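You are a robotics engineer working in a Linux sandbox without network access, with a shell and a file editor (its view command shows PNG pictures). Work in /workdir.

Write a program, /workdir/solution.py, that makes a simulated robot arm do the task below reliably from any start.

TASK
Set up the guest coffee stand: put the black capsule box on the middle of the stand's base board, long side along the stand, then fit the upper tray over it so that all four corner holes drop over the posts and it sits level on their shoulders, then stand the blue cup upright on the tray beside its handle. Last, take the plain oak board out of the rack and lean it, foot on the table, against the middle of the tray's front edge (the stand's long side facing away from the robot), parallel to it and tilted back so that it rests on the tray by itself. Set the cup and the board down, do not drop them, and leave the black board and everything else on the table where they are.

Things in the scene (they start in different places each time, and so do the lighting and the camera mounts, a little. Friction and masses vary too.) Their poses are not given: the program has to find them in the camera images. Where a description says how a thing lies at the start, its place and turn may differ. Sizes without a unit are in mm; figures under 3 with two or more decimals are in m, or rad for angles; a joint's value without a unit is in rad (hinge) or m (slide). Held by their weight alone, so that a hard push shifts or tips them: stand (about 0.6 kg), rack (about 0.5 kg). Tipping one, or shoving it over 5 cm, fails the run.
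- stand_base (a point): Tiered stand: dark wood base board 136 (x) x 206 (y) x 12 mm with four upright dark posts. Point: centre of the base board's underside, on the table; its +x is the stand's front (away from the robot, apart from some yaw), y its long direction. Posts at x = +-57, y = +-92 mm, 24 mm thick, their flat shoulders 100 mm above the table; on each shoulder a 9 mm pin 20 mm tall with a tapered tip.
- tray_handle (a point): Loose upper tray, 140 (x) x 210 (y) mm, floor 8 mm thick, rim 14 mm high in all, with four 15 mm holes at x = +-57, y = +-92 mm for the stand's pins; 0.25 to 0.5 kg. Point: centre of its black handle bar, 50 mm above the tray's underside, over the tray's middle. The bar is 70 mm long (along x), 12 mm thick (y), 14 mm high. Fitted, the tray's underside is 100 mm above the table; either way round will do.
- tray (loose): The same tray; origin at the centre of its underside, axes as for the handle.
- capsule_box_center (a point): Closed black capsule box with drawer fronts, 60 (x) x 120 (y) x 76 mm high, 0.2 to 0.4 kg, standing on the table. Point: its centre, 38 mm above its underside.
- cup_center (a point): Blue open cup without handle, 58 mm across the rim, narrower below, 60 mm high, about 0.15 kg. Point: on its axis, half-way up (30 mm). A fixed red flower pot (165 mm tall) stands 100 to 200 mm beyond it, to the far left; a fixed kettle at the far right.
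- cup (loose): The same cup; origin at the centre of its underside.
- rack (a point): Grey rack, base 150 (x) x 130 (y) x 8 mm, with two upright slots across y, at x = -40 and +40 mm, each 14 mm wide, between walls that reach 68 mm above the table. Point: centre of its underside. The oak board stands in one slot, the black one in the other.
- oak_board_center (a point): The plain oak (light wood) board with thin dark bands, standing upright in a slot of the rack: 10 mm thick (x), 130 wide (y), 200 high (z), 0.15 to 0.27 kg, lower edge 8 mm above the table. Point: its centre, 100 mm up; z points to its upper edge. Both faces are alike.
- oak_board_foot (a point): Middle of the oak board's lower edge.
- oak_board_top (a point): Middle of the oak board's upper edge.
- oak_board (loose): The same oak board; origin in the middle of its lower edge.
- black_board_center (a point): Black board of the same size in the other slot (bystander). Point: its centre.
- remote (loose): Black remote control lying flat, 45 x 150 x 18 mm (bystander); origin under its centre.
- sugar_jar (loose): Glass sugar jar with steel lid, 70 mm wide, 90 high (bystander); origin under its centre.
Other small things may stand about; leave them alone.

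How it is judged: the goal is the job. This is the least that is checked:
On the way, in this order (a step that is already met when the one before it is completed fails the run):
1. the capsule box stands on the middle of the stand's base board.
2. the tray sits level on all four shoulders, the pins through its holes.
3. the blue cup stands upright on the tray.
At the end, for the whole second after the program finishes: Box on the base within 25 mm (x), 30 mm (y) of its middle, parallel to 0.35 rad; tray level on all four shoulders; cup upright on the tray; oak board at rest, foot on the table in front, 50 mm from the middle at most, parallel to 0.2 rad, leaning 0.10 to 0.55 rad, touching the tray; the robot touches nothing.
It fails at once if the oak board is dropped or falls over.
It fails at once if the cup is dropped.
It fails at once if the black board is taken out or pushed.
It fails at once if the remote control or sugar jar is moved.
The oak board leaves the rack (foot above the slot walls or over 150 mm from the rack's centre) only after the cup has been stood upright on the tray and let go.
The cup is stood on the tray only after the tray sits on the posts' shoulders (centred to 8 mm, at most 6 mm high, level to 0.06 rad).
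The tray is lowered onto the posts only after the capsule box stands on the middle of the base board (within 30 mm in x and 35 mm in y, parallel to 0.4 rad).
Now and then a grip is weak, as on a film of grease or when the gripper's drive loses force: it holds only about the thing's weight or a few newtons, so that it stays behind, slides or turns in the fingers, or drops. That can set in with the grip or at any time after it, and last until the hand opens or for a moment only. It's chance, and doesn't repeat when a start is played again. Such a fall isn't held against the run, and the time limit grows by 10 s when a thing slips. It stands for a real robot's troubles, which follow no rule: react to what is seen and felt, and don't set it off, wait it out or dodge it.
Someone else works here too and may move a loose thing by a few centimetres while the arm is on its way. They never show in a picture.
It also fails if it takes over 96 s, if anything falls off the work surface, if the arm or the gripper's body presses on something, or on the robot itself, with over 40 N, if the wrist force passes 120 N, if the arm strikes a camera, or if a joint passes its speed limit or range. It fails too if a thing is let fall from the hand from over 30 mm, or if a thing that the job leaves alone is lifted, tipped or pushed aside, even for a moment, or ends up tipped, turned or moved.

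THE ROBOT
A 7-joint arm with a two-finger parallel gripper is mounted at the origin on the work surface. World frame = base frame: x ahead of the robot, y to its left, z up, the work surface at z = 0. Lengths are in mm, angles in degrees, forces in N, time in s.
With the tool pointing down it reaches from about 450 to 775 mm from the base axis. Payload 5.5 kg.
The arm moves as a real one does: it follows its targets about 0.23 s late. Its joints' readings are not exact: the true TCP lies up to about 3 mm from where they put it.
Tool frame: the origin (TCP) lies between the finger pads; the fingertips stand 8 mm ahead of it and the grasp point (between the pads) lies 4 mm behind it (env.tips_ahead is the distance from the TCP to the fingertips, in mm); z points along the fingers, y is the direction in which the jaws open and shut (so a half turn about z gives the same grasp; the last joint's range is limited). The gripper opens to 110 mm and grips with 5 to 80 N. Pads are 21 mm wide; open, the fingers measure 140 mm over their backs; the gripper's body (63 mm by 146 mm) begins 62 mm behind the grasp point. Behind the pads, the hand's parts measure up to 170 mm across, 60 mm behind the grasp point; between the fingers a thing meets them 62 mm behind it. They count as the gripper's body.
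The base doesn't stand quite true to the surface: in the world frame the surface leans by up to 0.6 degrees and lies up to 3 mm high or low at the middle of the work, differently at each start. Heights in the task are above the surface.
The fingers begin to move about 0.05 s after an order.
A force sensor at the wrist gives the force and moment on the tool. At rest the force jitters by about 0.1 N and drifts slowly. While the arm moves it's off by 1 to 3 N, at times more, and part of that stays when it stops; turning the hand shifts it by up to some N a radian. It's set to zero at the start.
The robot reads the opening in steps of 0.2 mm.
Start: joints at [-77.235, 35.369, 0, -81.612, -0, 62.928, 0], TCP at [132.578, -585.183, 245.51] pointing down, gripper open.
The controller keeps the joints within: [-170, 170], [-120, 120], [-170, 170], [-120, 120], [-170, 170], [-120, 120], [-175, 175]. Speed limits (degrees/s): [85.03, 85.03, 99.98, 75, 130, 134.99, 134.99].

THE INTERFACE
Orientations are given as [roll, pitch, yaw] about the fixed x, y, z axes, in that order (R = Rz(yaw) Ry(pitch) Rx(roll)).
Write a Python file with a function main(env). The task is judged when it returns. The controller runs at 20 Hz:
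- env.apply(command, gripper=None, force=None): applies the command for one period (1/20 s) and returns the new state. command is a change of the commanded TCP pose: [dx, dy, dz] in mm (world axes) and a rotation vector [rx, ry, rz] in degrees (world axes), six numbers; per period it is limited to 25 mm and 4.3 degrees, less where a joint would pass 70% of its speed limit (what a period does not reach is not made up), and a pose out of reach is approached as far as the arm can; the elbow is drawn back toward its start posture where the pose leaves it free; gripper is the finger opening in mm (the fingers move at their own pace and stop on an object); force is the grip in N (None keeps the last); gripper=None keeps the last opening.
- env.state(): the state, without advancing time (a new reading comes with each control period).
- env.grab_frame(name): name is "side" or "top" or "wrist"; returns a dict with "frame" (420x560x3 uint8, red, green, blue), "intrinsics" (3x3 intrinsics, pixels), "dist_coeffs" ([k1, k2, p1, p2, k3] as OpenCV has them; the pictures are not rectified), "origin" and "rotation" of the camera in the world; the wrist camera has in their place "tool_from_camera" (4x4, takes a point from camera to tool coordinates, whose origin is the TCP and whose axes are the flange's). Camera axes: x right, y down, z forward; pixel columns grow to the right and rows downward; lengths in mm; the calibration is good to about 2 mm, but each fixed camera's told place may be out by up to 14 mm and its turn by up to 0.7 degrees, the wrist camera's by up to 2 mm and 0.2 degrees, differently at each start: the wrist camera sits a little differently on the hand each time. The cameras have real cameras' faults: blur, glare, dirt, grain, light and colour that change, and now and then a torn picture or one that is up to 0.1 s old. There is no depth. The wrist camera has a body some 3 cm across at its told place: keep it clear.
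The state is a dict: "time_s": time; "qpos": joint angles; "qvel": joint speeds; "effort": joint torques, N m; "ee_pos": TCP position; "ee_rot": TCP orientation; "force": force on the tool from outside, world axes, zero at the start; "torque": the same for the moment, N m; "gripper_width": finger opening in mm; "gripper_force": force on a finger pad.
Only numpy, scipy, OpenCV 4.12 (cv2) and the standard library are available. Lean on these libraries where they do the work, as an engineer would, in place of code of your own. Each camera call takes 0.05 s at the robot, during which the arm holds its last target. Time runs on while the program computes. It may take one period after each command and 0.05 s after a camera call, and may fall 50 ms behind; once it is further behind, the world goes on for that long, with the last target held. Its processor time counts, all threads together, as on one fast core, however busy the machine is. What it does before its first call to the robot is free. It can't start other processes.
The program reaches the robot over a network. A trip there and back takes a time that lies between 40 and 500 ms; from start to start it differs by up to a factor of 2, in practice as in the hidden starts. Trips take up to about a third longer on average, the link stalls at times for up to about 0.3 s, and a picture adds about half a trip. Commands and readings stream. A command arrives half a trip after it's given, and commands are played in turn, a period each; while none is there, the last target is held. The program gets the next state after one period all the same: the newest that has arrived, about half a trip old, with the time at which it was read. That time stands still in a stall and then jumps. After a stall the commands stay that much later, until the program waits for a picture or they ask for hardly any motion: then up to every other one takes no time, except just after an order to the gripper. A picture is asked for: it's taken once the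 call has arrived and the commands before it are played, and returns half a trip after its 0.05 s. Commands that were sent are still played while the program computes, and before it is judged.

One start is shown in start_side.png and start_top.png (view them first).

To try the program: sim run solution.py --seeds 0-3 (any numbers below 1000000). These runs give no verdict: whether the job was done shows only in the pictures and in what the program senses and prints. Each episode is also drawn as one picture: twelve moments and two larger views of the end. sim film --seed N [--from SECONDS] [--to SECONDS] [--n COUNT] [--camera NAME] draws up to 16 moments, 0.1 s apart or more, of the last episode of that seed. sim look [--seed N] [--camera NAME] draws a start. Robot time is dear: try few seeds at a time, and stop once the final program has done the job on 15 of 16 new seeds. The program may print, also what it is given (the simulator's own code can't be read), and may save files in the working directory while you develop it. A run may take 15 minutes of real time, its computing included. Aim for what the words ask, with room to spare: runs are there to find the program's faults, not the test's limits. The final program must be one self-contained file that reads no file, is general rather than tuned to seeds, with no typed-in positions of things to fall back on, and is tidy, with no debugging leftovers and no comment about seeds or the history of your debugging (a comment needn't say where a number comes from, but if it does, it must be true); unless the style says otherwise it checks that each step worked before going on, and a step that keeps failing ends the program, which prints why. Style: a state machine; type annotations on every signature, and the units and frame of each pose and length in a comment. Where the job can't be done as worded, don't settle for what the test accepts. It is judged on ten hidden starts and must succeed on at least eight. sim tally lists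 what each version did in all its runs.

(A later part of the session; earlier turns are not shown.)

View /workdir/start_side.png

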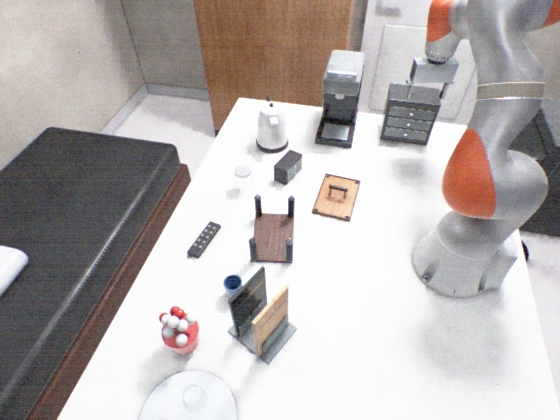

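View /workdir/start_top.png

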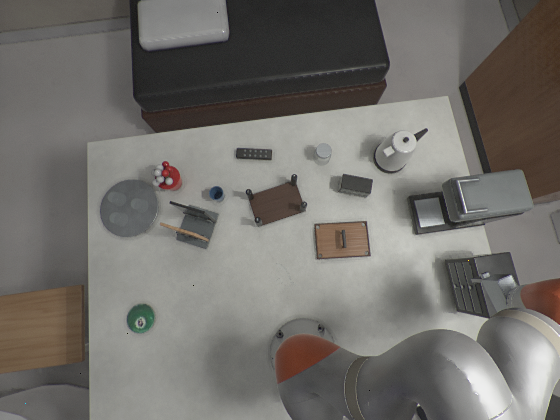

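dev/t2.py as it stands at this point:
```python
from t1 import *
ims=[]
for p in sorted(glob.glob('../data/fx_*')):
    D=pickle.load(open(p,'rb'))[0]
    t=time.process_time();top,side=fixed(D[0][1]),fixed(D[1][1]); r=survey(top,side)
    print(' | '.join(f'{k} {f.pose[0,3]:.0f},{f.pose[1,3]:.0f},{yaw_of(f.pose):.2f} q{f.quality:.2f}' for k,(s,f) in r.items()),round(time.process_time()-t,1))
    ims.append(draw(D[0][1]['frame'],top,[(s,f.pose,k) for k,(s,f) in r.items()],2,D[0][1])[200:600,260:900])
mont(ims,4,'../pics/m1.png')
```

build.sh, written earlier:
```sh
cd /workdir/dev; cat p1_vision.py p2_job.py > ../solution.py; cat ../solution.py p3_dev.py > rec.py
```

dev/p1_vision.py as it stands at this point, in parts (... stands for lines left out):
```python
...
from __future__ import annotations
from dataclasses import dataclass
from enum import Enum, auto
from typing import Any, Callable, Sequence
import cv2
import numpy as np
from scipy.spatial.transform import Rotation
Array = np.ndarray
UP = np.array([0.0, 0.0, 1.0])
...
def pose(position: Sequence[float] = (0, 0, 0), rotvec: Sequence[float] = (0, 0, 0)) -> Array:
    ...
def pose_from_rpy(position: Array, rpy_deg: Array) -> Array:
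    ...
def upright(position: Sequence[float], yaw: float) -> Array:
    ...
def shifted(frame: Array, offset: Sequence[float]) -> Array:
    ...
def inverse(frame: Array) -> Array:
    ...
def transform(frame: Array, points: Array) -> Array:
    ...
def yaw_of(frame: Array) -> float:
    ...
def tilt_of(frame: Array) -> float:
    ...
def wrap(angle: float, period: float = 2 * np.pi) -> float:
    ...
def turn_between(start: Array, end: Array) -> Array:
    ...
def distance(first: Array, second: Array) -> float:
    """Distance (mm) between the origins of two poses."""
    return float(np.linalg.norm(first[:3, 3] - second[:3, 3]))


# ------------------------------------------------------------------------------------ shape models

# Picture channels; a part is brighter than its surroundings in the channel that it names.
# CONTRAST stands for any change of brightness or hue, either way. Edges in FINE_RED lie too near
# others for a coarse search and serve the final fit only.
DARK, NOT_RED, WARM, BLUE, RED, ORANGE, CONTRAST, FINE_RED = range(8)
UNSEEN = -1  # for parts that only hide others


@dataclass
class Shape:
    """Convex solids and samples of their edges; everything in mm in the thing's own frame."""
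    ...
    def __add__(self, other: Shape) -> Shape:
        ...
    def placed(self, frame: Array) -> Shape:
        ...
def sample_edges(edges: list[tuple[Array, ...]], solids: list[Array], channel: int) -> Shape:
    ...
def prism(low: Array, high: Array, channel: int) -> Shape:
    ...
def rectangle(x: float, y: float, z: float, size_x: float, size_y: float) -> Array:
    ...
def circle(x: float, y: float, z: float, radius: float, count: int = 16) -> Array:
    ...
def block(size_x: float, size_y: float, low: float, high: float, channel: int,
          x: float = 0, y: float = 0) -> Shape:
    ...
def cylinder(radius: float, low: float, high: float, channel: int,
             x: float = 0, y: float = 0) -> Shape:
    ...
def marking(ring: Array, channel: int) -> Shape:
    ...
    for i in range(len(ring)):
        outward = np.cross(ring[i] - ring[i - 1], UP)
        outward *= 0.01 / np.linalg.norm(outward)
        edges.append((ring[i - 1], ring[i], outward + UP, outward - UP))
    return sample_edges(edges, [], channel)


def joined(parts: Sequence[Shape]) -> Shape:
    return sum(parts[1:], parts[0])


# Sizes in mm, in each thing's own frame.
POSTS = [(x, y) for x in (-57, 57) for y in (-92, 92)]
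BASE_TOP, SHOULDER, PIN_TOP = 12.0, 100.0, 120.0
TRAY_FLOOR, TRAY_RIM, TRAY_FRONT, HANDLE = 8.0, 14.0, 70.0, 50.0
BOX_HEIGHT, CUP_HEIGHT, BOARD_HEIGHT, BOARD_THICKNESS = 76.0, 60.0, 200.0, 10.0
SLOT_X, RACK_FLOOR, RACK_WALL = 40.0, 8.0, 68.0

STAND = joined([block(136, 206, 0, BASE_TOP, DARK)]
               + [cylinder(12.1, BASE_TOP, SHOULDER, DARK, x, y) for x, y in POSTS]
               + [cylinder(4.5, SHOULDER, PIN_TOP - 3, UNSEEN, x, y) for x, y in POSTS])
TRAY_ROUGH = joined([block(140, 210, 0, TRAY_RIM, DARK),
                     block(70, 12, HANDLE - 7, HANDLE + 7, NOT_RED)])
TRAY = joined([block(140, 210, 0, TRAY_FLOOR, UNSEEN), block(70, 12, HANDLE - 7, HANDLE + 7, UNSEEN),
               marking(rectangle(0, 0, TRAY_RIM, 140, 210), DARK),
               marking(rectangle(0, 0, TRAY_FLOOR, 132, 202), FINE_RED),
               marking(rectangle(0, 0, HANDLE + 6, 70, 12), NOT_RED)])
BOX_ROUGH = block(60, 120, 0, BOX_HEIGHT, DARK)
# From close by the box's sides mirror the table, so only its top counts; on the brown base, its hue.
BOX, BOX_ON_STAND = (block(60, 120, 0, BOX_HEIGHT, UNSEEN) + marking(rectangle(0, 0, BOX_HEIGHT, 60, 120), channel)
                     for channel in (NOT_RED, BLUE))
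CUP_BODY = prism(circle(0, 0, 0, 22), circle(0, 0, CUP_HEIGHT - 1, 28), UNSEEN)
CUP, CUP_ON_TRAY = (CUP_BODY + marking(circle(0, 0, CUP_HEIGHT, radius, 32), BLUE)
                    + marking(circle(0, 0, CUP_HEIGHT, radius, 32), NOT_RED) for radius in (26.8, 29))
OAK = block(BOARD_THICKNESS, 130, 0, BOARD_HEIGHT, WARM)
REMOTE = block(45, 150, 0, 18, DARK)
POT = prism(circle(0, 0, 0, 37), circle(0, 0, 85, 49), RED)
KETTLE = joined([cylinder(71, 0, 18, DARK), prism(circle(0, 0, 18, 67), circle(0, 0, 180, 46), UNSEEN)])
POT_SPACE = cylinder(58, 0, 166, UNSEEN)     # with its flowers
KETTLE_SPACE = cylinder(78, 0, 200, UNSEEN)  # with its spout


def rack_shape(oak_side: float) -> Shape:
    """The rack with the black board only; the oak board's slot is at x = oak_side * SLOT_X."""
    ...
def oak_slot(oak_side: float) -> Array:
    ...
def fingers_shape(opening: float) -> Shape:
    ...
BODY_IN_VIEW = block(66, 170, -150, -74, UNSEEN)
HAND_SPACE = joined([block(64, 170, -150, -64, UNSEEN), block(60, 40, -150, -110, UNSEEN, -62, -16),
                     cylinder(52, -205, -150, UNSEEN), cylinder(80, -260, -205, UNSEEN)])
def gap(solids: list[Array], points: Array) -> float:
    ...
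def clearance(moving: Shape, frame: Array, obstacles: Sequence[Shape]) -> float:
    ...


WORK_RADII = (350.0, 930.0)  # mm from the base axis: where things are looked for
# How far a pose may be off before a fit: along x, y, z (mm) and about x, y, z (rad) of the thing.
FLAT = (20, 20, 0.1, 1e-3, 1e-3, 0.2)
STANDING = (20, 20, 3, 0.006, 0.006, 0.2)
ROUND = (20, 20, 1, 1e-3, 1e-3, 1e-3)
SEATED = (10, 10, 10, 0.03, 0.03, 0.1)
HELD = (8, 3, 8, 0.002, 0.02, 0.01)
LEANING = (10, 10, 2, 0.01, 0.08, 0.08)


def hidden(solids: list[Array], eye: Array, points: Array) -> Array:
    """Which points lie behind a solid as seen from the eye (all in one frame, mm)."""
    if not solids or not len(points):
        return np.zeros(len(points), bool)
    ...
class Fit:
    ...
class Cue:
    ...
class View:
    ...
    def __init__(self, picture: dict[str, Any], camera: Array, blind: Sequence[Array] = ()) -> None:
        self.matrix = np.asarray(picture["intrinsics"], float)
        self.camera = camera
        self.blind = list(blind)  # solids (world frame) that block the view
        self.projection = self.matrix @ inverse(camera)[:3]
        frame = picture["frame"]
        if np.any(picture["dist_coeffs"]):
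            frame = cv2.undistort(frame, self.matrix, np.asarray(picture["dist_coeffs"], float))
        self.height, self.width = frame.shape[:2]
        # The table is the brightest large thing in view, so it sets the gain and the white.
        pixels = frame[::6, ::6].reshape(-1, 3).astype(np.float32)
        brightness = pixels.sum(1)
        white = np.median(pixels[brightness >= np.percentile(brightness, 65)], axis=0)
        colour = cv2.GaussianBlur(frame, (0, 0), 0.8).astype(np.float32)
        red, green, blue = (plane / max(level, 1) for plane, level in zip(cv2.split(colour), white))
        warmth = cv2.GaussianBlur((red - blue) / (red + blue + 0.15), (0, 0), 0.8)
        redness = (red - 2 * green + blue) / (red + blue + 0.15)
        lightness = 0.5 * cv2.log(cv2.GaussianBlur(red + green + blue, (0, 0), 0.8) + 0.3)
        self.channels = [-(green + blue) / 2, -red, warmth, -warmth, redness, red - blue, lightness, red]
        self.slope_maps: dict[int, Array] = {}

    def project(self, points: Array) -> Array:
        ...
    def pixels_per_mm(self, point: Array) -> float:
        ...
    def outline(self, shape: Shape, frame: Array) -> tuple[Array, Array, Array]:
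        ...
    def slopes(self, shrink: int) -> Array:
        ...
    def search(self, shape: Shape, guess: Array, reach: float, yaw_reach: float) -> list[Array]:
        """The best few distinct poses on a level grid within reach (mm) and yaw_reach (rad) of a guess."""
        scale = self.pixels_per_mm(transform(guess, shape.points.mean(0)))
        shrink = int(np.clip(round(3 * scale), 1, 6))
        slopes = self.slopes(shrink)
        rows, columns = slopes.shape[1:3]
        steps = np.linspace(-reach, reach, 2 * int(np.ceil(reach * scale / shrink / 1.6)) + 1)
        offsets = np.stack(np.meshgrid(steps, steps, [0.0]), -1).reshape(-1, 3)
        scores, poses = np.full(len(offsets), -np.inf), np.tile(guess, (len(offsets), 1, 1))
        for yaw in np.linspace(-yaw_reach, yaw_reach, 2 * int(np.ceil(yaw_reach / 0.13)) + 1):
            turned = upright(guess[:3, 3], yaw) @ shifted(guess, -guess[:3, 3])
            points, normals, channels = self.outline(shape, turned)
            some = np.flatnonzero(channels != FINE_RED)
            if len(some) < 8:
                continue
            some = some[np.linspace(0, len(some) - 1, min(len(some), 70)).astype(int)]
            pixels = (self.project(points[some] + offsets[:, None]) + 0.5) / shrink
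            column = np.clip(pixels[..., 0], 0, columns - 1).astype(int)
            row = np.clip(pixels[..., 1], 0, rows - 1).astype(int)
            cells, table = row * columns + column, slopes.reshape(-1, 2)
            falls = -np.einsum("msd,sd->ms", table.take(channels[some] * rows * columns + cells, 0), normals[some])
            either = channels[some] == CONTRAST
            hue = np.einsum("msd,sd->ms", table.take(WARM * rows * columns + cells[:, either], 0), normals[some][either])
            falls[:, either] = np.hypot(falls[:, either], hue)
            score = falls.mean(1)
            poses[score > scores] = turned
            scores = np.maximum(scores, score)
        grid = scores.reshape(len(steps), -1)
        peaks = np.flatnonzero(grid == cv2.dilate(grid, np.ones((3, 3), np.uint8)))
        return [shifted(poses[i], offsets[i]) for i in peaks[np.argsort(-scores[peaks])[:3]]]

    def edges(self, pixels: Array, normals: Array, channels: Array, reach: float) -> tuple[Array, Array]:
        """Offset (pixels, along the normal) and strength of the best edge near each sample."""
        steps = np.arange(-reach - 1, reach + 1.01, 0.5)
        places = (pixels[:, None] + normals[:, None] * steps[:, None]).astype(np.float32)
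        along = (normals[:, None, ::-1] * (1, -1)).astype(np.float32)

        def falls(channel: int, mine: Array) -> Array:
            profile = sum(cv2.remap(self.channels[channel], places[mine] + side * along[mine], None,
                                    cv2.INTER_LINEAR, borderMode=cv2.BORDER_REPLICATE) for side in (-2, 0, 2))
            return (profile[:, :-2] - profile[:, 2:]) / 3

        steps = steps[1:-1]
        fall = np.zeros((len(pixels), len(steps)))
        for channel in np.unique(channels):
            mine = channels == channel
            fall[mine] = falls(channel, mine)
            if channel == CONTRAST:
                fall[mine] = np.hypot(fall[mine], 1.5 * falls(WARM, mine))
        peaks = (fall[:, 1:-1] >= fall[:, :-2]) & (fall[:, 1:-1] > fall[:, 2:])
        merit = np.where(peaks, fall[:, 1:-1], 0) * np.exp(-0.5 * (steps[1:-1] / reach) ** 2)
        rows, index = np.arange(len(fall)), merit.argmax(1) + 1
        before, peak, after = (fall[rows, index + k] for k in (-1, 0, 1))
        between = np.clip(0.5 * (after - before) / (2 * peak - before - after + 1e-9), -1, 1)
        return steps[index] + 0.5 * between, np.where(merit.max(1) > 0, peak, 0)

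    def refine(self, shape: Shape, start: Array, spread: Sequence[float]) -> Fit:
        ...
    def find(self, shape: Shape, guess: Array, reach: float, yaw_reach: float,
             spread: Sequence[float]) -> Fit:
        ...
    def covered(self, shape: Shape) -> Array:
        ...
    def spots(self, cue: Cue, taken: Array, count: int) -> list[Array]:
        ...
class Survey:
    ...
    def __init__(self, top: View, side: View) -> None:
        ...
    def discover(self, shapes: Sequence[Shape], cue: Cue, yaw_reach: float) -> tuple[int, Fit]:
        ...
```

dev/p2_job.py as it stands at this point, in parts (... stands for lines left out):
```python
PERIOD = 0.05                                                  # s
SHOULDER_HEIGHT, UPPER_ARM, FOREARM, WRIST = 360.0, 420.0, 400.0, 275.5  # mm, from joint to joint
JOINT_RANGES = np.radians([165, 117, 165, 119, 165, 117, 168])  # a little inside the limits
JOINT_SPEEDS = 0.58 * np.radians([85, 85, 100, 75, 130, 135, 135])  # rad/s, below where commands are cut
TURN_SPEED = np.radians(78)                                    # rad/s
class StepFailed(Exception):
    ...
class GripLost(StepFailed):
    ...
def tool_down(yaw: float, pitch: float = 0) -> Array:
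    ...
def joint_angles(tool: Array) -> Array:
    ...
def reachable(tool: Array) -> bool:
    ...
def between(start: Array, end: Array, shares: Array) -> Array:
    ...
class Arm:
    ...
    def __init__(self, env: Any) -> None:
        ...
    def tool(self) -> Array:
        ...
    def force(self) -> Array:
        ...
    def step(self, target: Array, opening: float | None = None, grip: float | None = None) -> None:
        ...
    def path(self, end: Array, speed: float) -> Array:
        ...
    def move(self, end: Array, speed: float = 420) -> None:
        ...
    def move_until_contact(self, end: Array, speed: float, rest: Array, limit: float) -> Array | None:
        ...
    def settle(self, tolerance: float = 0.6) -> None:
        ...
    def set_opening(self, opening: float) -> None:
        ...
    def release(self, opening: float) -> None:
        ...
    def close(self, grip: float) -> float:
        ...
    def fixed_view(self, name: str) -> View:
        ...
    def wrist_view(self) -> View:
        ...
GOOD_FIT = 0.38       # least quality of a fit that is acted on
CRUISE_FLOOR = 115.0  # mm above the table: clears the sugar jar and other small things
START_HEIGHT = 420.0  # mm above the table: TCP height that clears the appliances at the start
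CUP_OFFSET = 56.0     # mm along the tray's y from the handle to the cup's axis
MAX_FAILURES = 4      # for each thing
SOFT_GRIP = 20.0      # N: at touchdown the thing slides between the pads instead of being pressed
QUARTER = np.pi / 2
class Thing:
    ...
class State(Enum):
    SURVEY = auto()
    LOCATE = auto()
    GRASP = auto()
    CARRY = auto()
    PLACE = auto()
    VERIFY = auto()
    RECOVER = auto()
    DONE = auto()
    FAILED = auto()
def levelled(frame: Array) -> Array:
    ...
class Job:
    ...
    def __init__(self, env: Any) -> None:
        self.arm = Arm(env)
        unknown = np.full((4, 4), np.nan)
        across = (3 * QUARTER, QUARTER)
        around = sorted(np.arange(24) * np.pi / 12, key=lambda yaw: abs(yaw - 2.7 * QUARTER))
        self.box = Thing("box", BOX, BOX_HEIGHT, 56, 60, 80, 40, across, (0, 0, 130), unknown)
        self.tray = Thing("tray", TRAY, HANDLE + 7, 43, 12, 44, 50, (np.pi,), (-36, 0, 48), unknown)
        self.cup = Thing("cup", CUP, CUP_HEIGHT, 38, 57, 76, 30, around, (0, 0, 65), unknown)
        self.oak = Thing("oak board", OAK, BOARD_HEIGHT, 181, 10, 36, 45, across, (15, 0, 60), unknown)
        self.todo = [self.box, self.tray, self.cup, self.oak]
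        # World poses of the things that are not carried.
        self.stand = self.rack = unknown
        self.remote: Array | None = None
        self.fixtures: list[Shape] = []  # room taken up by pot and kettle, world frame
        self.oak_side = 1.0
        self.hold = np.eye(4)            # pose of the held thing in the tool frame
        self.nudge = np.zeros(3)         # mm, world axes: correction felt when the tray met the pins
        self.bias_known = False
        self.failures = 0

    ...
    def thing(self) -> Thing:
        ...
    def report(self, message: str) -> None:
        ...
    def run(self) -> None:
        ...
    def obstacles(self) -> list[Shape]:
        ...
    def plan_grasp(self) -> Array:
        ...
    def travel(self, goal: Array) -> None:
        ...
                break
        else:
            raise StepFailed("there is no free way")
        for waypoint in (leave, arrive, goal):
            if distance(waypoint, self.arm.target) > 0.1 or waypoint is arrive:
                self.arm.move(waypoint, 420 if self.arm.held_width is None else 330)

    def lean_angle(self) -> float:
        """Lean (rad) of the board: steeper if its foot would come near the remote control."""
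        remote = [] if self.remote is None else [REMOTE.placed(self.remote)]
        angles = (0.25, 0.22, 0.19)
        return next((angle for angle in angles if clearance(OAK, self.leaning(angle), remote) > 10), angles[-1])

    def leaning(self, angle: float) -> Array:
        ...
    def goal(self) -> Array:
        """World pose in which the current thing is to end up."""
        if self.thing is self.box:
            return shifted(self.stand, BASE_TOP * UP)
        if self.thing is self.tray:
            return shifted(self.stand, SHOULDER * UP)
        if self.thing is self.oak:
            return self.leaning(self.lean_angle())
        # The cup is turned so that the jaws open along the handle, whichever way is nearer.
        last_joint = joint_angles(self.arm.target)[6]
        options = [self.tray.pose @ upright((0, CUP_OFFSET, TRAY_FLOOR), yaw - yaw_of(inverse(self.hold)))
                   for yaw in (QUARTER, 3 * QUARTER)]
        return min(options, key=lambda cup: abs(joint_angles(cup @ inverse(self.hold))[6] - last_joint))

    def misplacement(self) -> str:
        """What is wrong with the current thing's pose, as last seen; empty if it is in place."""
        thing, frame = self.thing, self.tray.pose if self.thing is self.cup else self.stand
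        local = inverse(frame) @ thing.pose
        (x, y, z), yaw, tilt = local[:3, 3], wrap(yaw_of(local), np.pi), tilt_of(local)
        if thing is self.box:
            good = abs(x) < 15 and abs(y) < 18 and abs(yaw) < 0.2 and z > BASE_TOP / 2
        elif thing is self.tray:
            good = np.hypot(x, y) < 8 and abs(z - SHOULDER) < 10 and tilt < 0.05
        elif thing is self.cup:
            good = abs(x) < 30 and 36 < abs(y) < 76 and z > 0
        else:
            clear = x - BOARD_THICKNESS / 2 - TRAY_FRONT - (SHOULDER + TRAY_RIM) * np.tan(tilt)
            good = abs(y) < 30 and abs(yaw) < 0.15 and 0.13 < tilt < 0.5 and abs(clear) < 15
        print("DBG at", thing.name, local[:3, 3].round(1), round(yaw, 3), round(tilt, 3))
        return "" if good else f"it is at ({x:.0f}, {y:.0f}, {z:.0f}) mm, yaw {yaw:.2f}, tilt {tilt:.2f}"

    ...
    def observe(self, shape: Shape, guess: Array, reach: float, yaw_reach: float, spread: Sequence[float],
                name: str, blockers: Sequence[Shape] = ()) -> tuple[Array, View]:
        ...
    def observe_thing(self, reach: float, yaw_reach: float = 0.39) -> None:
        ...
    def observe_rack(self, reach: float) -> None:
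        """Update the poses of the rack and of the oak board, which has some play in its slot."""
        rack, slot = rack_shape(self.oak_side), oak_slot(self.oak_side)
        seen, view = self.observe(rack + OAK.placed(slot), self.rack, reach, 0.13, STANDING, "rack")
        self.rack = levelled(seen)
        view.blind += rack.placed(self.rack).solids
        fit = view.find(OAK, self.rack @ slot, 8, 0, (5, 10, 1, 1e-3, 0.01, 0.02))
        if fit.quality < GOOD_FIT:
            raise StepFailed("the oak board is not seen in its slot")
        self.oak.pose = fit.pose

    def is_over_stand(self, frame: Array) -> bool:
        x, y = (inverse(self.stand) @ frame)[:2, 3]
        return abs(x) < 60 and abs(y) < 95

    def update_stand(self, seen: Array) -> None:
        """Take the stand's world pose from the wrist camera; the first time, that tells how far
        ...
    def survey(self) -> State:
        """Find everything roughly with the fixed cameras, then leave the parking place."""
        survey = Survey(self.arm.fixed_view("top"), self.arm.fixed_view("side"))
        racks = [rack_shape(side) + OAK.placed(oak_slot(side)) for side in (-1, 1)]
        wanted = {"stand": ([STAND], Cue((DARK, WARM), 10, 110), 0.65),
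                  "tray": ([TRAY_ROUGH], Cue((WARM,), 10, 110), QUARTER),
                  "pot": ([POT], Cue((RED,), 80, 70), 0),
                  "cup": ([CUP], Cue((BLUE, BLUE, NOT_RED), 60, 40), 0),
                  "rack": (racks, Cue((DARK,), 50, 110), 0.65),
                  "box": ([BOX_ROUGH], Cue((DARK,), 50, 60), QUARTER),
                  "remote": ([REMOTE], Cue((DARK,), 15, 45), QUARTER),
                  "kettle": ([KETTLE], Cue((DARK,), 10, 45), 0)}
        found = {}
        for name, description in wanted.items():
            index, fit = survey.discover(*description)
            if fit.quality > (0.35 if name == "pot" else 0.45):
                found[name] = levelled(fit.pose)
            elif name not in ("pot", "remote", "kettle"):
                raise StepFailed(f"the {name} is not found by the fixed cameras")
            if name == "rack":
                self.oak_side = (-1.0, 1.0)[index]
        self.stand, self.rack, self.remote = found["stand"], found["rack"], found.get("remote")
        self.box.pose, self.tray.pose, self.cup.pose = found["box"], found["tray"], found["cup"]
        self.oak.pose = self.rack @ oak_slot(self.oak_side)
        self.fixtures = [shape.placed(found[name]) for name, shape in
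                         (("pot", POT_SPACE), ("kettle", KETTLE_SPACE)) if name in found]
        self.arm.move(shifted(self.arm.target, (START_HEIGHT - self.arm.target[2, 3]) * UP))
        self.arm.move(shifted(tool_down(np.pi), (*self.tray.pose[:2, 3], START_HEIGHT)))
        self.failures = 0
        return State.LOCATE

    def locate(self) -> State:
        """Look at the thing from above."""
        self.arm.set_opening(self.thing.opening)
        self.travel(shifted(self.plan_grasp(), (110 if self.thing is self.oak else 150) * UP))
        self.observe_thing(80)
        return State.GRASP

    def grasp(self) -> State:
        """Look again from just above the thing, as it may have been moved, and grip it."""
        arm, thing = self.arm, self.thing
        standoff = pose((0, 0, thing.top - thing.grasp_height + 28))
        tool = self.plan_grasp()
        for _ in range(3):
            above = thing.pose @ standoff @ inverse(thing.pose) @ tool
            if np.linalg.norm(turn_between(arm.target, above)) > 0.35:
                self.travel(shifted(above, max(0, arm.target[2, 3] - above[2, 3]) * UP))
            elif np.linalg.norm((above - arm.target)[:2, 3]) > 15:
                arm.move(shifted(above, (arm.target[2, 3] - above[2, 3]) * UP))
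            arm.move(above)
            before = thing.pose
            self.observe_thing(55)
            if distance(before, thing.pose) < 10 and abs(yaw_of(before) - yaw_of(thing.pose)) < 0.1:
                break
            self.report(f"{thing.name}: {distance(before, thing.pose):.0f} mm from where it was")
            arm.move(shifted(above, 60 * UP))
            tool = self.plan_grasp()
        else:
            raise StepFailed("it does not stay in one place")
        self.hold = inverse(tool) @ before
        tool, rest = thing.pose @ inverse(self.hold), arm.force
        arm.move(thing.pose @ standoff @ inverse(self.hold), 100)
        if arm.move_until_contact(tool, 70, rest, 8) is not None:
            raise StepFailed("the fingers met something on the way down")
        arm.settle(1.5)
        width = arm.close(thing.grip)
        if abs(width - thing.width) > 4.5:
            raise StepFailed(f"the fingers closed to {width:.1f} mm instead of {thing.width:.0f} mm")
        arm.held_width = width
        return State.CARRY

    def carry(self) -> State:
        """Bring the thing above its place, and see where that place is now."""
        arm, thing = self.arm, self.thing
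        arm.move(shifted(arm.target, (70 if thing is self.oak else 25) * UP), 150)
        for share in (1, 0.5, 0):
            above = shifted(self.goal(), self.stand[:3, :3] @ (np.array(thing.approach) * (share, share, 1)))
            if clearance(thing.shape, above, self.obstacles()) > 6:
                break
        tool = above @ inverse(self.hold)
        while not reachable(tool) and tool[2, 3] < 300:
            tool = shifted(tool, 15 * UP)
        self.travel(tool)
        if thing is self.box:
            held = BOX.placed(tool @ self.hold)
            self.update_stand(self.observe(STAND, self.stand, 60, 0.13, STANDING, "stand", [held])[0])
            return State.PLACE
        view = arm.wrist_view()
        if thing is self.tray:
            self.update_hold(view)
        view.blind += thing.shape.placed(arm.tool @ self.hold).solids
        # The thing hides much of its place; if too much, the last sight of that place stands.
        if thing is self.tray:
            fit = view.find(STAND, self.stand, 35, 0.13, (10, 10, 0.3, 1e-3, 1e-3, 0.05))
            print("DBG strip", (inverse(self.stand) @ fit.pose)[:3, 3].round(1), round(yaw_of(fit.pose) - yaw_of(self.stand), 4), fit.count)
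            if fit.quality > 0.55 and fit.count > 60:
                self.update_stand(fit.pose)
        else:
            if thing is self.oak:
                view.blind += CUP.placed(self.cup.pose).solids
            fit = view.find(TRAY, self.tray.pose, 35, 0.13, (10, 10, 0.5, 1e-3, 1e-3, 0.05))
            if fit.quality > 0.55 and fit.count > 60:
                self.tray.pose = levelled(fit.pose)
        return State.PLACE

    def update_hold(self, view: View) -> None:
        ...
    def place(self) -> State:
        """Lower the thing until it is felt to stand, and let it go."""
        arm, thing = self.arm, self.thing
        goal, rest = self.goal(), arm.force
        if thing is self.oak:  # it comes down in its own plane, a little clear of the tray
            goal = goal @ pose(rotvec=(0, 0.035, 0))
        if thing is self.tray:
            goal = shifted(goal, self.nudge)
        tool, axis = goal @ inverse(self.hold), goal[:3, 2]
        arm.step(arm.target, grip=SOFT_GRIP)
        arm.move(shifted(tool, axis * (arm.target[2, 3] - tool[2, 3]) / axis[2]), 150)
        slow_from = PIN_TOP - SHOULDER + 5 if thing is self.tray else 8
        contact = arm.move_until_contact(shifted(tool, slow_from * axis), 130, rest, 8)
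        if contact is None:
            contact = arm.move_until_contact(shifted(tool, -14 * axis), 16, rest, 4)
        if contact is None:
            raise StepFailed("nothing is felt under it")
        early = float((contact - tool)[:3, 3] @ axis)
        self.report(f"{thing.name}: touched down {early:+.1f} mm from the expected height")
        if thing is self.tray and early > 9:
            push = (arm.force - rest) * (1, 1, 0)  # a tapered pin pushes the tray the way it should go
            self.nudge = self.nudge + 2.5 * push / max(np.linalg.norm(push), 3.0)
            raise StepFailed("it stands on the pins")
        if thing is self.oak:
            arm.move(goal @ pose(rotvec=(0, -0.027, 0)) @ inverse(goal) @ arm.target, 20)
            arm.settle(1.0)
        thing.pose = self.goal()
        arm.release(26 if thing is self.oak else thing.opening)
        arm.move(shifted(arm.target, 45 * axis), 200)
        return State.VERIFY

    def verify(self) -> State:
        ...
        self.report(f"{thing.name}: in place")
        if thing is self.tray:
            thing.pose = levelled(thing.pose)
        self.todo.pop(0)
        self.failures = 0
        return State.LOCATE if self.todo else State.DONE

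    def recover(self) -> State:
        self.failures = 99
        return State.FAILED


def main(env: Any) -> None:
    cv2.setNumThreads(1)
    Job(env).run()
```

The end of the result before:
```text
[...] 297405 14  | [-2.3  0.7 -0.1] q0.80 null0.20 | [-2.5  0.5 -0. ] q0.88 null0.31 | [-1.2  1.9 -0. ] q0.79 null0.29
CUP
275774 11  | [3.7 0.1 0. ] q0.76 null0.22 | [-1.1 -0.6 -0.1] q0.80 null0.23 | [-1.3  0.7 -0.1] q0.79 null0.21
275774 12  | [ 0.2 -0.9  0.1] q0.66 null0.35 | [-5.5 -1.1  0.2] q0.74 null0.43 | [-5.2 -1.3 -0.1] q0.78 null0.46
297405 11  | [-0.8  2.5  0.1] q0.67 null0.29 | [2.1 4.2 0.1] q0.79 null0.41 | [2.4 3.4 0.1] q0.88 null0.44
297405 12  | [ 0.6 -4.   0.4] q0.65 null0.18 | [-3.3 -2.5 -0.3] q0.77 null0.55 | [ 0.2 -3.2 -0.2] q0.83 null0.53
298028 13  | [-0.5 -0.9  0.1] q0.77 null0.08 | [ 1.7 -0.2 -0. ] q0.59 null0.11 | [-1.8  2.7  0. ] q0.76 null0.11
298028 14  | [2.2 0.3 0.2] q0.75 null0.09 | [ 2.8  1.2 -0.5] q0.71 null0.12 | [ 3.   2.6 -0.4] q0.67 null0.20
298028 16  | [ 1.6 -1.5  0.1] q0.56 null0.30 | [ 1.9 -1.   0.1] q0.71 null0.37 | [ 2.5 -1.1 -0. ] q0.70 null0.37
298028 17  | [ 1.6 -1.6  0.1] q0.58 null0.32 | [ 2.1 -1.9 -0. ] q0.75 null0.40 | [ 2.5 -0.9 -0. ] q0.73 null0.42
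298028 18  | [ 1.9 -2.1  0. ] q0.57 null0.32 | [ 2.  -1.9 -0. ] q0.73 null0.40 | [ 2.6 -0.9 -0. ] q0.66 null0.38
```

```bash
cd /workdir/dev; python3 - <<'E'
s=open('p1_vision.py').read()
s=s.replace("""# CONTRAST stands for any change of brightness or hue, either way. Edges in FINE_RED lie too near
# others for a coarse search and serve the final fit only.
DARK, NOT_RED, WARM, BLUE, RED, ORANGE, CONTRAST, FINE_RED = range(8)""","""# Edges in FINE_RED lie too near others for a coarse search and serve the final fit only.
DARK, NOT_RED, WARM, BLUE, RED, ORANGE, FINE_RED = range(7)""")
s=s.replace("""        lightness = 0.5 * cv2.log(cv2.GaussianBlur(red + green + blue, (0, 0), 0.8) + 0.3)
""","").replace("red - blue, lightness, red]","red - blue, red]")
a=s.index("            cells, table = "); b=s.index("            poses[score > scores]")
s=s[:a]+'''            found = slopes.reshape(-1, 2).take((channels[some] * rows + row) * columns + column, 0)
            score = -found.reshape(len(offsets), -1) @ normals[some].ravel() / len(some)
'''+s[b:]
a=s.index("\n        def falls"); b=s.index("        peaks = (fall")
s=s[:a]+'''        profiles = np.zeros(places.shape[:2])
        for channel in np.unique(channels):
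            mine = channels == channel
            gain = 2 if channel in (WARM, BLUE, ORANGE) else 1  # hue edges are softer
            for side in (-2, 0, 2):
                profiles[mine] += cv2.remap(self.channels[channel], places[mine] + side * along[mine], None,
                                            cv2.INTER_LINEAR, borderMode=cv2.BORDER_REPLICATE) * gain / 3
        fall, steps = profiles[:, :-2] - profiles[:, 2:], steps[1:-1]
'''+s[b:]
a=s.index("BOX_ROUGH = "); b=s.index("REMOTE = block")
s=s[:a]+'''BOX_ROUGH = block(60, 120, 0, BOX_HEIGHT, DARK)
OAK_ROUGH = block(BOARD_THICKNESS, 130, 0, BOARD_HEIGHT, WARM)
# From close by, upright sides mirror the table, so only top faces count.
BOX = topped_block(60, 120, BOX_HEIGHT, NOT_RED)
BOX_ON_STAND = topped_block(60, 120, BOX_HEIGHT, BLUE)  # only its hue tells it from the brown base
OAK = topped_block(BOARD_THICKNESS, 130, BOARD_HEIGHT, ORANGE)
CUP_BODY = prism(circle(0, 0, 0, 22), circle(0, 0, CUP_HEIGHT - 1, 28), UNSEEN)
CUP = CUP_BODY + marking(circle(0, 0, CUP_HEIGHT, 26.8, 32), NOT_RED)  # inner edge of the rim
CUP_ROUGH = CUP + marking(circle(0, 0, CUP_HEIGHT, 26.8, 32), BLUE)
CUP_ON_TRAY = CUP_BODY + marking(circle(0, 0, CUP_HEIGHT, 29, 32), BLUE)
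'''+s[b:]
s=s.replace('''def joined(''','''def topped_block(size_x: float, size_y: float, height: float, channel: int) -> Shape:
    """A block (mm) of which only the top face's outline is looked for."""
    return block(size_x, size_y, 0, height, UNSEEN) + marking(rectangle(0, 0, height, size_x, size_y), channel)


def joined(''')
s=s.replace("LEANING = (10, 10, 2, 0.01, 0.08, 0.08)","LEANING = (2, 10, 2, 0.003, 0.05, 0.08)")
open('p1_vision.py','w').write(s)

s=open('p2_job.py').read()
s=s.replace("rack + OAK.placed(slot)","rack + OAK_ROUGH.placed(slot)").replace("rack_shape(side) + OAK.placed","rack_shape(side) + OAK_ROUGH.placed").replace('"cup": ([CUP]','"cup": ([CUP_ROUGH]')
s=s.replace("8, 0, (5, 10, 1, 1e-3, 0.01, 0.02))","8, 0, (2, 10, 1, 1e-3, 0.01, 0.02))")
a=s.index("    def lean_angle"); b=s.index("    def goal(")
s=s[:a]+'''    def leaning(self) -> Array:
        """World pose of the board on the tray's rim: steeper or aside if the remote control is near."""
        remote = [] if self.remote is None else [REMOTE.placed(self.remote)]
        options = [shifted(self.tray.pose, (self.stand[2, 3] - self.tray.pose[2, 3]) * UP)
                   @ pose((TRAY_FRONT + (SHOULDER + TRAY_RIM) * np.tan(angle), aside, 0), (0, -angle, 0))
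                   @ pose((BOARD_THICKNESS / 2, 0, 0))
                   for aside in (0, 20, -20) for angle in (0.25, 0.22, 0.19)]  # mm, rad
        return max(options, key=lambda board: min(clearance(OAK, board, remote), 11))

'''+s[b:]
s=s.replace("self.leaning(self.lean_angle())","self.leaning()")
s=s.replace('''            clear = x - BOARD_THICKNESS / 2 - TRAY_FRONT - (SHOULDER + TRAY_RIM) * np.tan(tilt)
            good = abs(y) < 30 and abs(yaw) < 0.15 and 0.13 < tilt < 0.5 and abs(clear) < 15
''','''            # Its upper edge can only be over the tray and this high if the board leans on the rim.
            x, y, z = transform(local, BOARD_HEIGHT * UP)
            good = 40 < x < 66 and abs(y) < 35 and z > 180 and abs(yaw) < 0.15
''').replace("local[:3, 3].round(1), round(yaw, 3)","np.round([x,y,z],1), round(yaw, 3)")
s=s.replace('''        print("DBG at"''','''        print("DBG at"''')
s=s.replace('''            fit = view.find(TRAY, self.tray.pose, 35, 0.13, (10, 10, 0.5, 1e-3, 1e-3, 0.05))
            if fit.quality > 0.55 and fit.count > 60:
                self.tray.pose = levelled(fit.pose)
''','''            fit = view.find(TRAY, self.tray.pose, 35, 0.13, (10, 10, 0.5, 1e-3, 1e-3, 0.05))
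            if fit.quality > 0.48 and fit.count > 60:
                self.tray.pose = levelled(fit.pose)
            self.update_remote(view)
''')
s=s.replace('''    def is_over_stand''','''    def update_remote(self, view: View) -> None:
        """Take the remote control's pose from a wrist picture if it happens to show well."""
        if self.remote is not None:
            view.blind += TRAY.placed(self.tray.pose).solids
            fit = view.find(REMOTE, self.remote, 15, 0, FLAT)
            print("DBG remote", (fit.pose - self.remote)[:2, 3].round(1), round(fit.quality, 2), fit.count)
            if fit.quality > 0.6 and fit.count > 35:
                self.remote = fit.pose

    def is_over_stand''')
s=s.replace("""        self.observe_thing(80)
        return State.GRASP""","""        self.observe_thing(80)
        return State.GRASP if self.misplacement() else State.VERIFY""")
s=s.replace('''        print("DBG at"''','''        if good: print("DBG at"''')
a=s.index("    def recover(self)"); b=s.index("def main(")
s=s[:a]+'''    def recover(self) -> State:
        """Go back to carrying if the thing is still held; if not, find out where it has got to."""
        arm, thing = self.arm, self.thing
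        if arm.held_width is not None:
            arm.step(arm.target, grip=thing.grip)
            return State.CARRY
        if self.carrying:
            self.carrying = False
            thing.pose = self.landing_place(arm.tool @ self.hold)
        arm.release(thing.opening)
        arm.move(shifted(arm.target, max(0, thing.pose[2, 3] + thing.top + 60 - arm.target[2, 3]) * UP), 200)
        if thing is not self.oak:
            self.travel(shifted(tool_down(yaw_of(arm.target)), (*self.within_reach(thing.pose), 320)))
            self.search_widely()
        return State.LOCATE

    def landing_place(self, lost_at: Array) -> Array:
        """Likeliest world pose of the current thing after it left the hand at a world pose."""
        if np.linalg.norm((lost_at - self.thing.pose)[:2, 3]) < 20:
            return self.thing.pose
        if self.thing is self.oak:
            return self.goal() if distance(lost_at, self.goal()) < 100 else self.thing.pose
        height = (self.goal() if self.is_over_stand(lost_at) else self.stand)[2, 3]
        return levelled(shifted(lost_at, (height - lost_at[2, 3]) * UP))

    @staticmethod
    def within_reach(frame: Array) -> Array:
        """The place (x, y in mm, world frame) nearest to a pose that the tool can easily be above."""
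        radius = np.linalg.norm(frame[:2, 3])
        return frame[:2, 3] * np.clip(radius, 440, 720) / radius

    def search_widely(self) -> None:
        """Look for the current thing around its last pose, both on the table and on the stand."""
        thing, view = self.thing, self.arm.wrist_view()
        yaw_reach, spread = (0, ROUND) if thing is self.cup else (0.78, STANDING)
        on_table = levelled(shifted(thing.pose, (self.stand[2, 3] - thing.pose[2, 3]) * UP))
        fits = [view.find(thing.shape, on_table, 130, yaw_reach, spread)]
        if distance(on_table, self.stand) < 200:
            shape = BOX_ON_STAND if thing is self.box else CUP_ON_TRAY if thing is self.cup else TRAY
            middle = shifted(self.stand, (self.goal()[2, 3] - self.stand[2, 3]) * UP)
            fits.append(view.find(shape, middle, 90, yaw_reach, ASKEW if thing is self.tray else spread))
        best = max(fits, key=lambda fit: fit.quality)
        if best.quality < GOOD_FIT:
            raise StepFailed("it is not seen standing anywhere near; it may have fallen over")
        thing.pose = best.pose


'''+s[b:]
s=s.replace("        arm.held_width = width\n","        arm.held_width, self.carrying = width, True\n")
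s=s.replace("        thing.pose = self.goal()\n        arm.release","        thing.pose, self.carrying = self.goal(), False\n        arm.release")
s=s.replace("        self.bias_known = False\n","        self.carrying = False\n        self.bias_known = False\n")
open('p2_job.py','w').write(s)
s=open('p1_vision.py').read()
s=s.replace("SEATED = (10, 10, 10, 0.03, 0.03, 0.1)","ASKEW = (10, 10, 10, 0.05, 0.05, 0.1)")
open('p1_vision.py','w').write(s)
E
sed -i 's/SEATED/ASKEW/' p2_job.py; sed -i 's/\[CUP\]/[CUP_ROUGH]/; s/\[BOX\]/[BOX_ROUGH]/; s/+OAK.placed/+OAK_ROUGH.placed/' t1.py; sh build.sh; export OMP_NUM_THREADS=1 OPENBLAS_NUM_THREADS=1; python3 t2.py | sed 's/,-\?[0-9]\.[0-9][0-9] / /g'; cd ..; rm data/run_*;  sim run dev/rec.py --seeds 11,18,24,33
```

```text
stand 650,-29 q0.78 | tray 330,-383 q0.88 | pot 737,413 q0.59 | cup 557,181 q0.85 | rack 446,295 q0.76 | box 574,-328 q0.83 | rem 786,64 q0.90 | ket 674,-532 q0.65 1.3
stand 509,31 q0.80 | tray 365,-306 q0.92 | pot 695,466 q0.60 | cup 474,255 q0.87 | rack 490,398 q0.69 | box 582,-274 q0.90 | rem 751,128 q0.92 | ket 680,-451 q0.85 1.3
stand 645,146 q0.75 | tray 420,-284 q0.92 | pot 711,419 q0.53 | cup 529,209 q0.83 | rack 441,424 q0.69 | box 589,-317 q0.66 | rem 787,68 q0.87 | ket 702,-501 q0.81 1.6
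stand 477,41 q0.80 | tray 322,-283 q0.93 | pot 703,440 q0.58 | cup 633,192 q0.77 | rack 350,394 q0.73 | box 523,-202 q0.85 | rem 840,98 q0.90 | ket 696,-448 q0.90 1.1
stand 552,91 q0.82 | tray 364,-268 q0.84 | pot 754,423 q0.51 | cup 627,240 q0.72 | rack 411,461 q0.81 | box 585,-214 q0.78 | rem 810,93 q0.92 | ket 734,-433 q0.91 0.9
stand 455,-63 q0.75 | tray 411,-337 q0.86 | pot 723,460 q0.56 | cup 611,270 q0.77 | rack 405,365 q0.73 | box 604,-188 q0.80 | rem 816,6 q0.85 | ket 742,-493 q0.83 1.2
stand 526,129 q0.76 | tray 404,-281 q0.91 | pot 726,435 q0.55 | cup 707,173 q0.78 | rack 529,436 q0.72 | box 539,-368 q0.68 | rem 825,142 q0.84 | ket 733,-486 q0.84 2.3
stand 410,-47 q0.78 | tray 385,-336 q0.92 | pot 728,447 q0.57 | cup 587,235 q0.87 | rack 313,424 q0.71 | box 582,-148 q0.82 | rem 743,58 q0.88 | ket 681,-424 q0.85 1.5
stand 462,-18 q0.77 | tray 319,-280 q0.89 | pot 710,413 q0.63 | cup 547,195 q0.73 | rack 522,348 q0.69 | box 648,-188 q0.82 | rem 794,-0 q0.89 | ket 726,-473 q0.92 2.0
stand 641,22 q0.71 | tray 397,-247 q0.92 | pot 707,455 q0.54 | cup 503,225 q0.82 | rack 360,380 q0.71 | box 622,-181 q0.76 | rem 791,64 q0.82 | ket 698,-508 q0.85 1.6
stand 444,106 q0.74 | tray 339,-311 q0.89 | pot 712,463 q0.59 | cup 674,193 q0.85 | rack 512,318 q0.71 | box 639,-131 q0.76 | rem 825,-2 q0.70 | ket 680,-491 q0.78 2.3
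stand 518,157 q0.80 | tray 396,-228 q0.83 | pot 708,419 q0.57 | cup 597,310 q0.80 | rack 484,425 q0.66 | box 563,-252 q0.63 | rem 782,167 q0.78 | ket 737,-418 q0.90 2.0
stand 475,20 q0.72 | tray 395,-329 q0.92 | pot 699,437 q0.56 | cup 585,264 q0.83 | rack 463,373 q0.64 | box 608,-374 q0.79 | rem 792,7 q0.88 | ket 743,-450 q0.82 2.1
stand 507,-35 q0.82 | tray 387,-296 q0.89 | pot 685,411 q0.64 | cup 652,217 q0.80 | rack 433,320 q0.78 | box 532,-280 q0.78 | rem 806,118 q0.93 | ket 728,-499 q0.94 1.2
stand 679,-42 q0.74 | tray 373,-366 q0.93 | pot 703,418 q0.56 | cup 600,287 q0.85 | rack 429,299 q0.62 | box 594,-297 q0.77 | rem 834,48 q0.92 | ket 752,-493 q0.74 1.5
stand 562,146 q0.78 | tray 458,-336 q0.94 | pot 757,454 q0.48 | cup 573,407 q0.81 | rack 395,430 q0.78 | box 636,-278 q0.85 | rem 812,103 q0.93 | ket 683,-496 q0.80 1.7
stand 424,-28 q0.82 | tray 376,-360 q0.92 | pot 697,430 q0.58 | cup 592,216 q0.76 | rack 430,222 q0.74 | box 488,-573 q0.50 | rem 753,63 q0.88 | ket 663,-494 q0.85 1.7
stand 590,3 q0.76 | tray 393,-269 q0.92 | pot 713,450 q0.54 | cup 597,301 q0.86 | rack 362,328 q0.67 | box 591,-343 q0.85 | rem 799,67 q0.88 | ket 696,-497 q0.78 1.7
stand 481,-57 q0.68 | tray 397,-325 q0.89 | pot 704,412 q0.58 | cup 572,194 q0.83 | rack 407,313 q0.72 | box 637,-161 q0.79 | rem 833,4 q0.90 | ket 730,-472 q0.79 2.4
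stand 581,-33 q0.79 | tray 380,-256 q0.87 | pot 719,428 q0.50 | cup 547,302 q0.86 | rack 408,413 q0.69 | box 528,-385 q0.78 | rem 754,14 q0.84 | ket 670,-519 q0.83 1.4
seed 11: ran (67.58 s, 1.22 s of it while the program computed)
  peaks (forces smoothed over 0.04 s; joint_speed as a share of its limit): {'wrist_N': 31.59, 'joint_speed': 0.58}
  printed:
     15.7 s  box: touched down -1.7 mm from the expected height
    DBG at box [-0.1  0.6 14.2] 0.03 0.0
     19.7 s  box: in place
    DBG hold [-0.1 -0.8  0.2] [-0.    -0.005 -0.003] 0.63
    DBG strip [-1.  -0.9  0. ] 0.0024 123
     33.0 s  tray: touched down +3.0 mm from the expected height
    DBG at tray [  0.2   0.7 103.7] 0.005 0.005
     35.0 s  tray: in place
    DBG remote [ -9.4 -10.8] 0.05 8
     45.6 s  cup: touched down -0.6 mm from the expected height
    DBG at cup [ 0.3 57.1  7.9] 0.524 0.0
     47.7 s  cup: in place
     53.0 s  oak board: CARRY failed: it slipped out of the fingers
    DBG remote [ 4.  -2.1] 0.63 60
     63.5 s  oak board: touched down +2.7 mm from the expected height
    DBG at oak board [ 56.3  -3.  195.5] 0.003 0.254
     66.2 s  oak board: in place
     66.2 s  the stand is set up
    cpu 5.0 BOX:0.80 BOX:0.91 STAND:0.59 STAND:0.72 BOX_ON_STAND:0.55 TRAY:0.63 TRAY:0.73 TRAY:0.63 TRAY:0.60 TRAY:0.57 STAND:0.71 TRAY:0.67 CUP:0.63 CUP:0.74 TRAY:0.50 REMOTE:0.05 CUP_ON_TRAY:0.93 RACK:0.59 OAK:0.70 RACK:0.62 OAK:0.65 RACK:0.57 OAK:0.68 RACK:0.61 OAK:0.64 TRAY:0.52 REMOTE:0.63 OAK:0.51
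    /workdir/data/run_288646.pkl
seed 18: ran (67.99 s, 1.34 s of it while the program computed)
  peaks (forces smoothed over 0.04 s; joint_speed as a share of its limit): {'wrist_N': 31.14, 'joint_speed': 0.55}; upsets: ['capsule_box was moved 35 mm at 5.3 s']
  printed:
     15.5 s  box: touched down -1.2 mm from the expected height
    DBG at box [-1.5 -1.  11.5] -0.002 0.0
     18.9 s  box: in place
     24.7 s  tray: CARRY failed: it slipped out of the fingers
    DBG hold [-0.6 -0.4  0.2] [ 0.001 -0.008 -0.003] 0.67
    DBG strip [-0.5  0.2  0. ] -0.001 123
     37.4 s  tray: touched down +2.9 mm from the expected height
    DBG at tray [  0.7   1.2 103.5] 0.003 0.012
     39.2 s  tray: in place
    DBG remote [-0.9  2.3] 0.78 52
     51.0 s  cup: touched down -5.3 mm from the expected height
    DBG at cup [-0.8 52.5  8. ] -1.309 0.0
     52.9 s  cup: in place
    DBG remote [-0.6 -3.4] 0.88 42
     63.8 s  oak board: touched down +4.1 mm from the expected height
    DBG at oak board [ 55.9  -2.9 195.2] 0.007 0.248
     66.4 s  oak board: in place
     66.4 s  the stand is set up
    cpu 5.4 BOX:0.87 BOX:0.93 STAND:0.72 STAND:0.71 BOX_ON_STAND:0.63 TRAY:0.73 TRAY:0.75 TRAY:0.73 TRAY:0.69 TRAY:0.76 TRAY:0.67 TRAY:0.66 TRAY:0.53 STAND:0.63 TRAY:0.79 CUP:0.80 CUP:0.77 TRAY:0.52 REMOTE:0.78 CUP_ON_TRAY:0.95 RACK:0.72 OAK:0.77 RACK:0.71 OAK:0.78 TRAY:0.68 REMOTE:0.88 OAK:0.54
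    /workdir/data/run_303338.pkl
seed 24: ran (59.69 s, 0.79 s of it while the program computed)
  peaks (forces smoothed over 0.04 s; joint_speed as a share of its limit): {'wrist_N': 29.71, 'joint_speed': 0.57}; upsets: ['capsule_box was moved 35 mm at 4.6 s']
  printed:
     14.3 s  box: touched down -1.8 mm from the expected height
    DBG at box [-1.3  0.  15.1] 0.013 0.0
     17.8 s  box: in place
    DBG hold [-1.3  0.5 -3.3] [-0.     0.003 -0.01 ] 0.61
    DBG strip [-0.2 -0.9 -0. ] -0.0015 125
     29.5 s  tray: touched down -1.1 mm from the expected height
    DBG at tray [  1.4   2.5 102.7] 0.011 0.018
     31.5 s  tray: in place
    DBG remote [0. 0.] 0.0 0
     41.7 s  cup: touched down -2.5 mm from the expected height
    DBG at cup [-2.3 58.   8.3] 0.524 0.0
     43.6 s  cup: in place
    DBG remote [ 5.6 -2.8] 0.83 51
     55.7 s  oak board: touched down +0.7 mm from the expected height
    DBG at oak board [ 49.3   1.2 195.4] -0.007 0.245
     58.3 s  oak board: in place
     58.3 s  the stand is set up
    cpu 3.9 BOX:0.93 BOX:0.96 STAND:0.67 STAND:0.79 BOX_ON_STAND:0.56 TRAY:0.77 TRAY:0.85 TRAY:0.61 TRAY:0.61 TRAY:0.60 STAND:0.75 TRAY:0.73 CUP:0.72 CUP:0.58 TRAY:0.71 REMOTE:0.00 CUP_ON_TRAY:0.87 RACK:0.69 OAK:0.74 RACK:0.64 OAK:0.74 TRAY:0.49 REMOTE:0.83 OAK:0.67
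    /workdir/data/run_301384.pkl
seed 33: ran (60.89 s, 1.28 s of it while the program computed)
  peaks (forces smoothed over 0.04 s; joint_speed as a share of its limit): {'wrist_N': 29.96, 'joint_speed': 0.54}; upsets: ['capsule_box was moved 18 mm at 5.1 s']
  printed:
     15.0 s  box: touched down -0.7 mm from the expected height
    DBG at box [ 0.5  0.9 15.6] 0.001 0.0
     19.0 s  box: in place
    DBG hold [ 0.  -0.4 -0.6] [-0.001 -0.002 -0.   ] 0.66
    DBG strip [-0.8  1.8  0. ] -0.0088 124
     30.0 s  tray: touched down +1.9 mm from the expected height
    DBG at tray [1.000e-01 1.200e+00 1.033e+02] 0.004 0.007
     32.3 s  tray: in place
    DBG remote [ 1.9 -1.5] 0.64 55
     42.6 s  cup: touched down -0.4 mm from the expected height
    DBG at cup [-0.5 57.   8.3] 0.524 0.0
     44.5 s  cup: in place
    DBG remote [0.9 3.5] 0.74 52
     56.9 s  oak board: touched down +1.5 mm from the expected height
    DBG at oak board [ 52.7   4.7 195.5] -0.0 0.245
     59.5 s  oak board: in place
     59.5 s  the stand is set up
    cpu 4.0 BOX:0.91 BOX:0.93 STAND:0.80 STAND:0.79 BOX_ON_STAND:0.54 TRAY:0.69 TRAY:0.74 TRAY:0.66 TRAY:0.66 TRAY:0.52 STAND:0.67 TRAY:0.75 CUP:0.80 CUP:0.68 TRAY:0.56 REMOTE:0.64 CUP_ON_TRAY:0.90 RACK:0.51 OAK:0.88 RACK:0.62 OAK:0.81 TRAY:0.61 REMOTE:0.74 OAK:0.68
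    /workdir/data/run_331359.pkl
seed 11 drawn, picture: /workdir/pics/film_34_11.png
seed 18 drawn, picture: /workdir/pics/film_34_18.png
seed 24 drawn, picture: /workdir/pics/film_34_24.png
seed 33 drawn, picture: /workdir/pics/film_34_33.png
4 run
```

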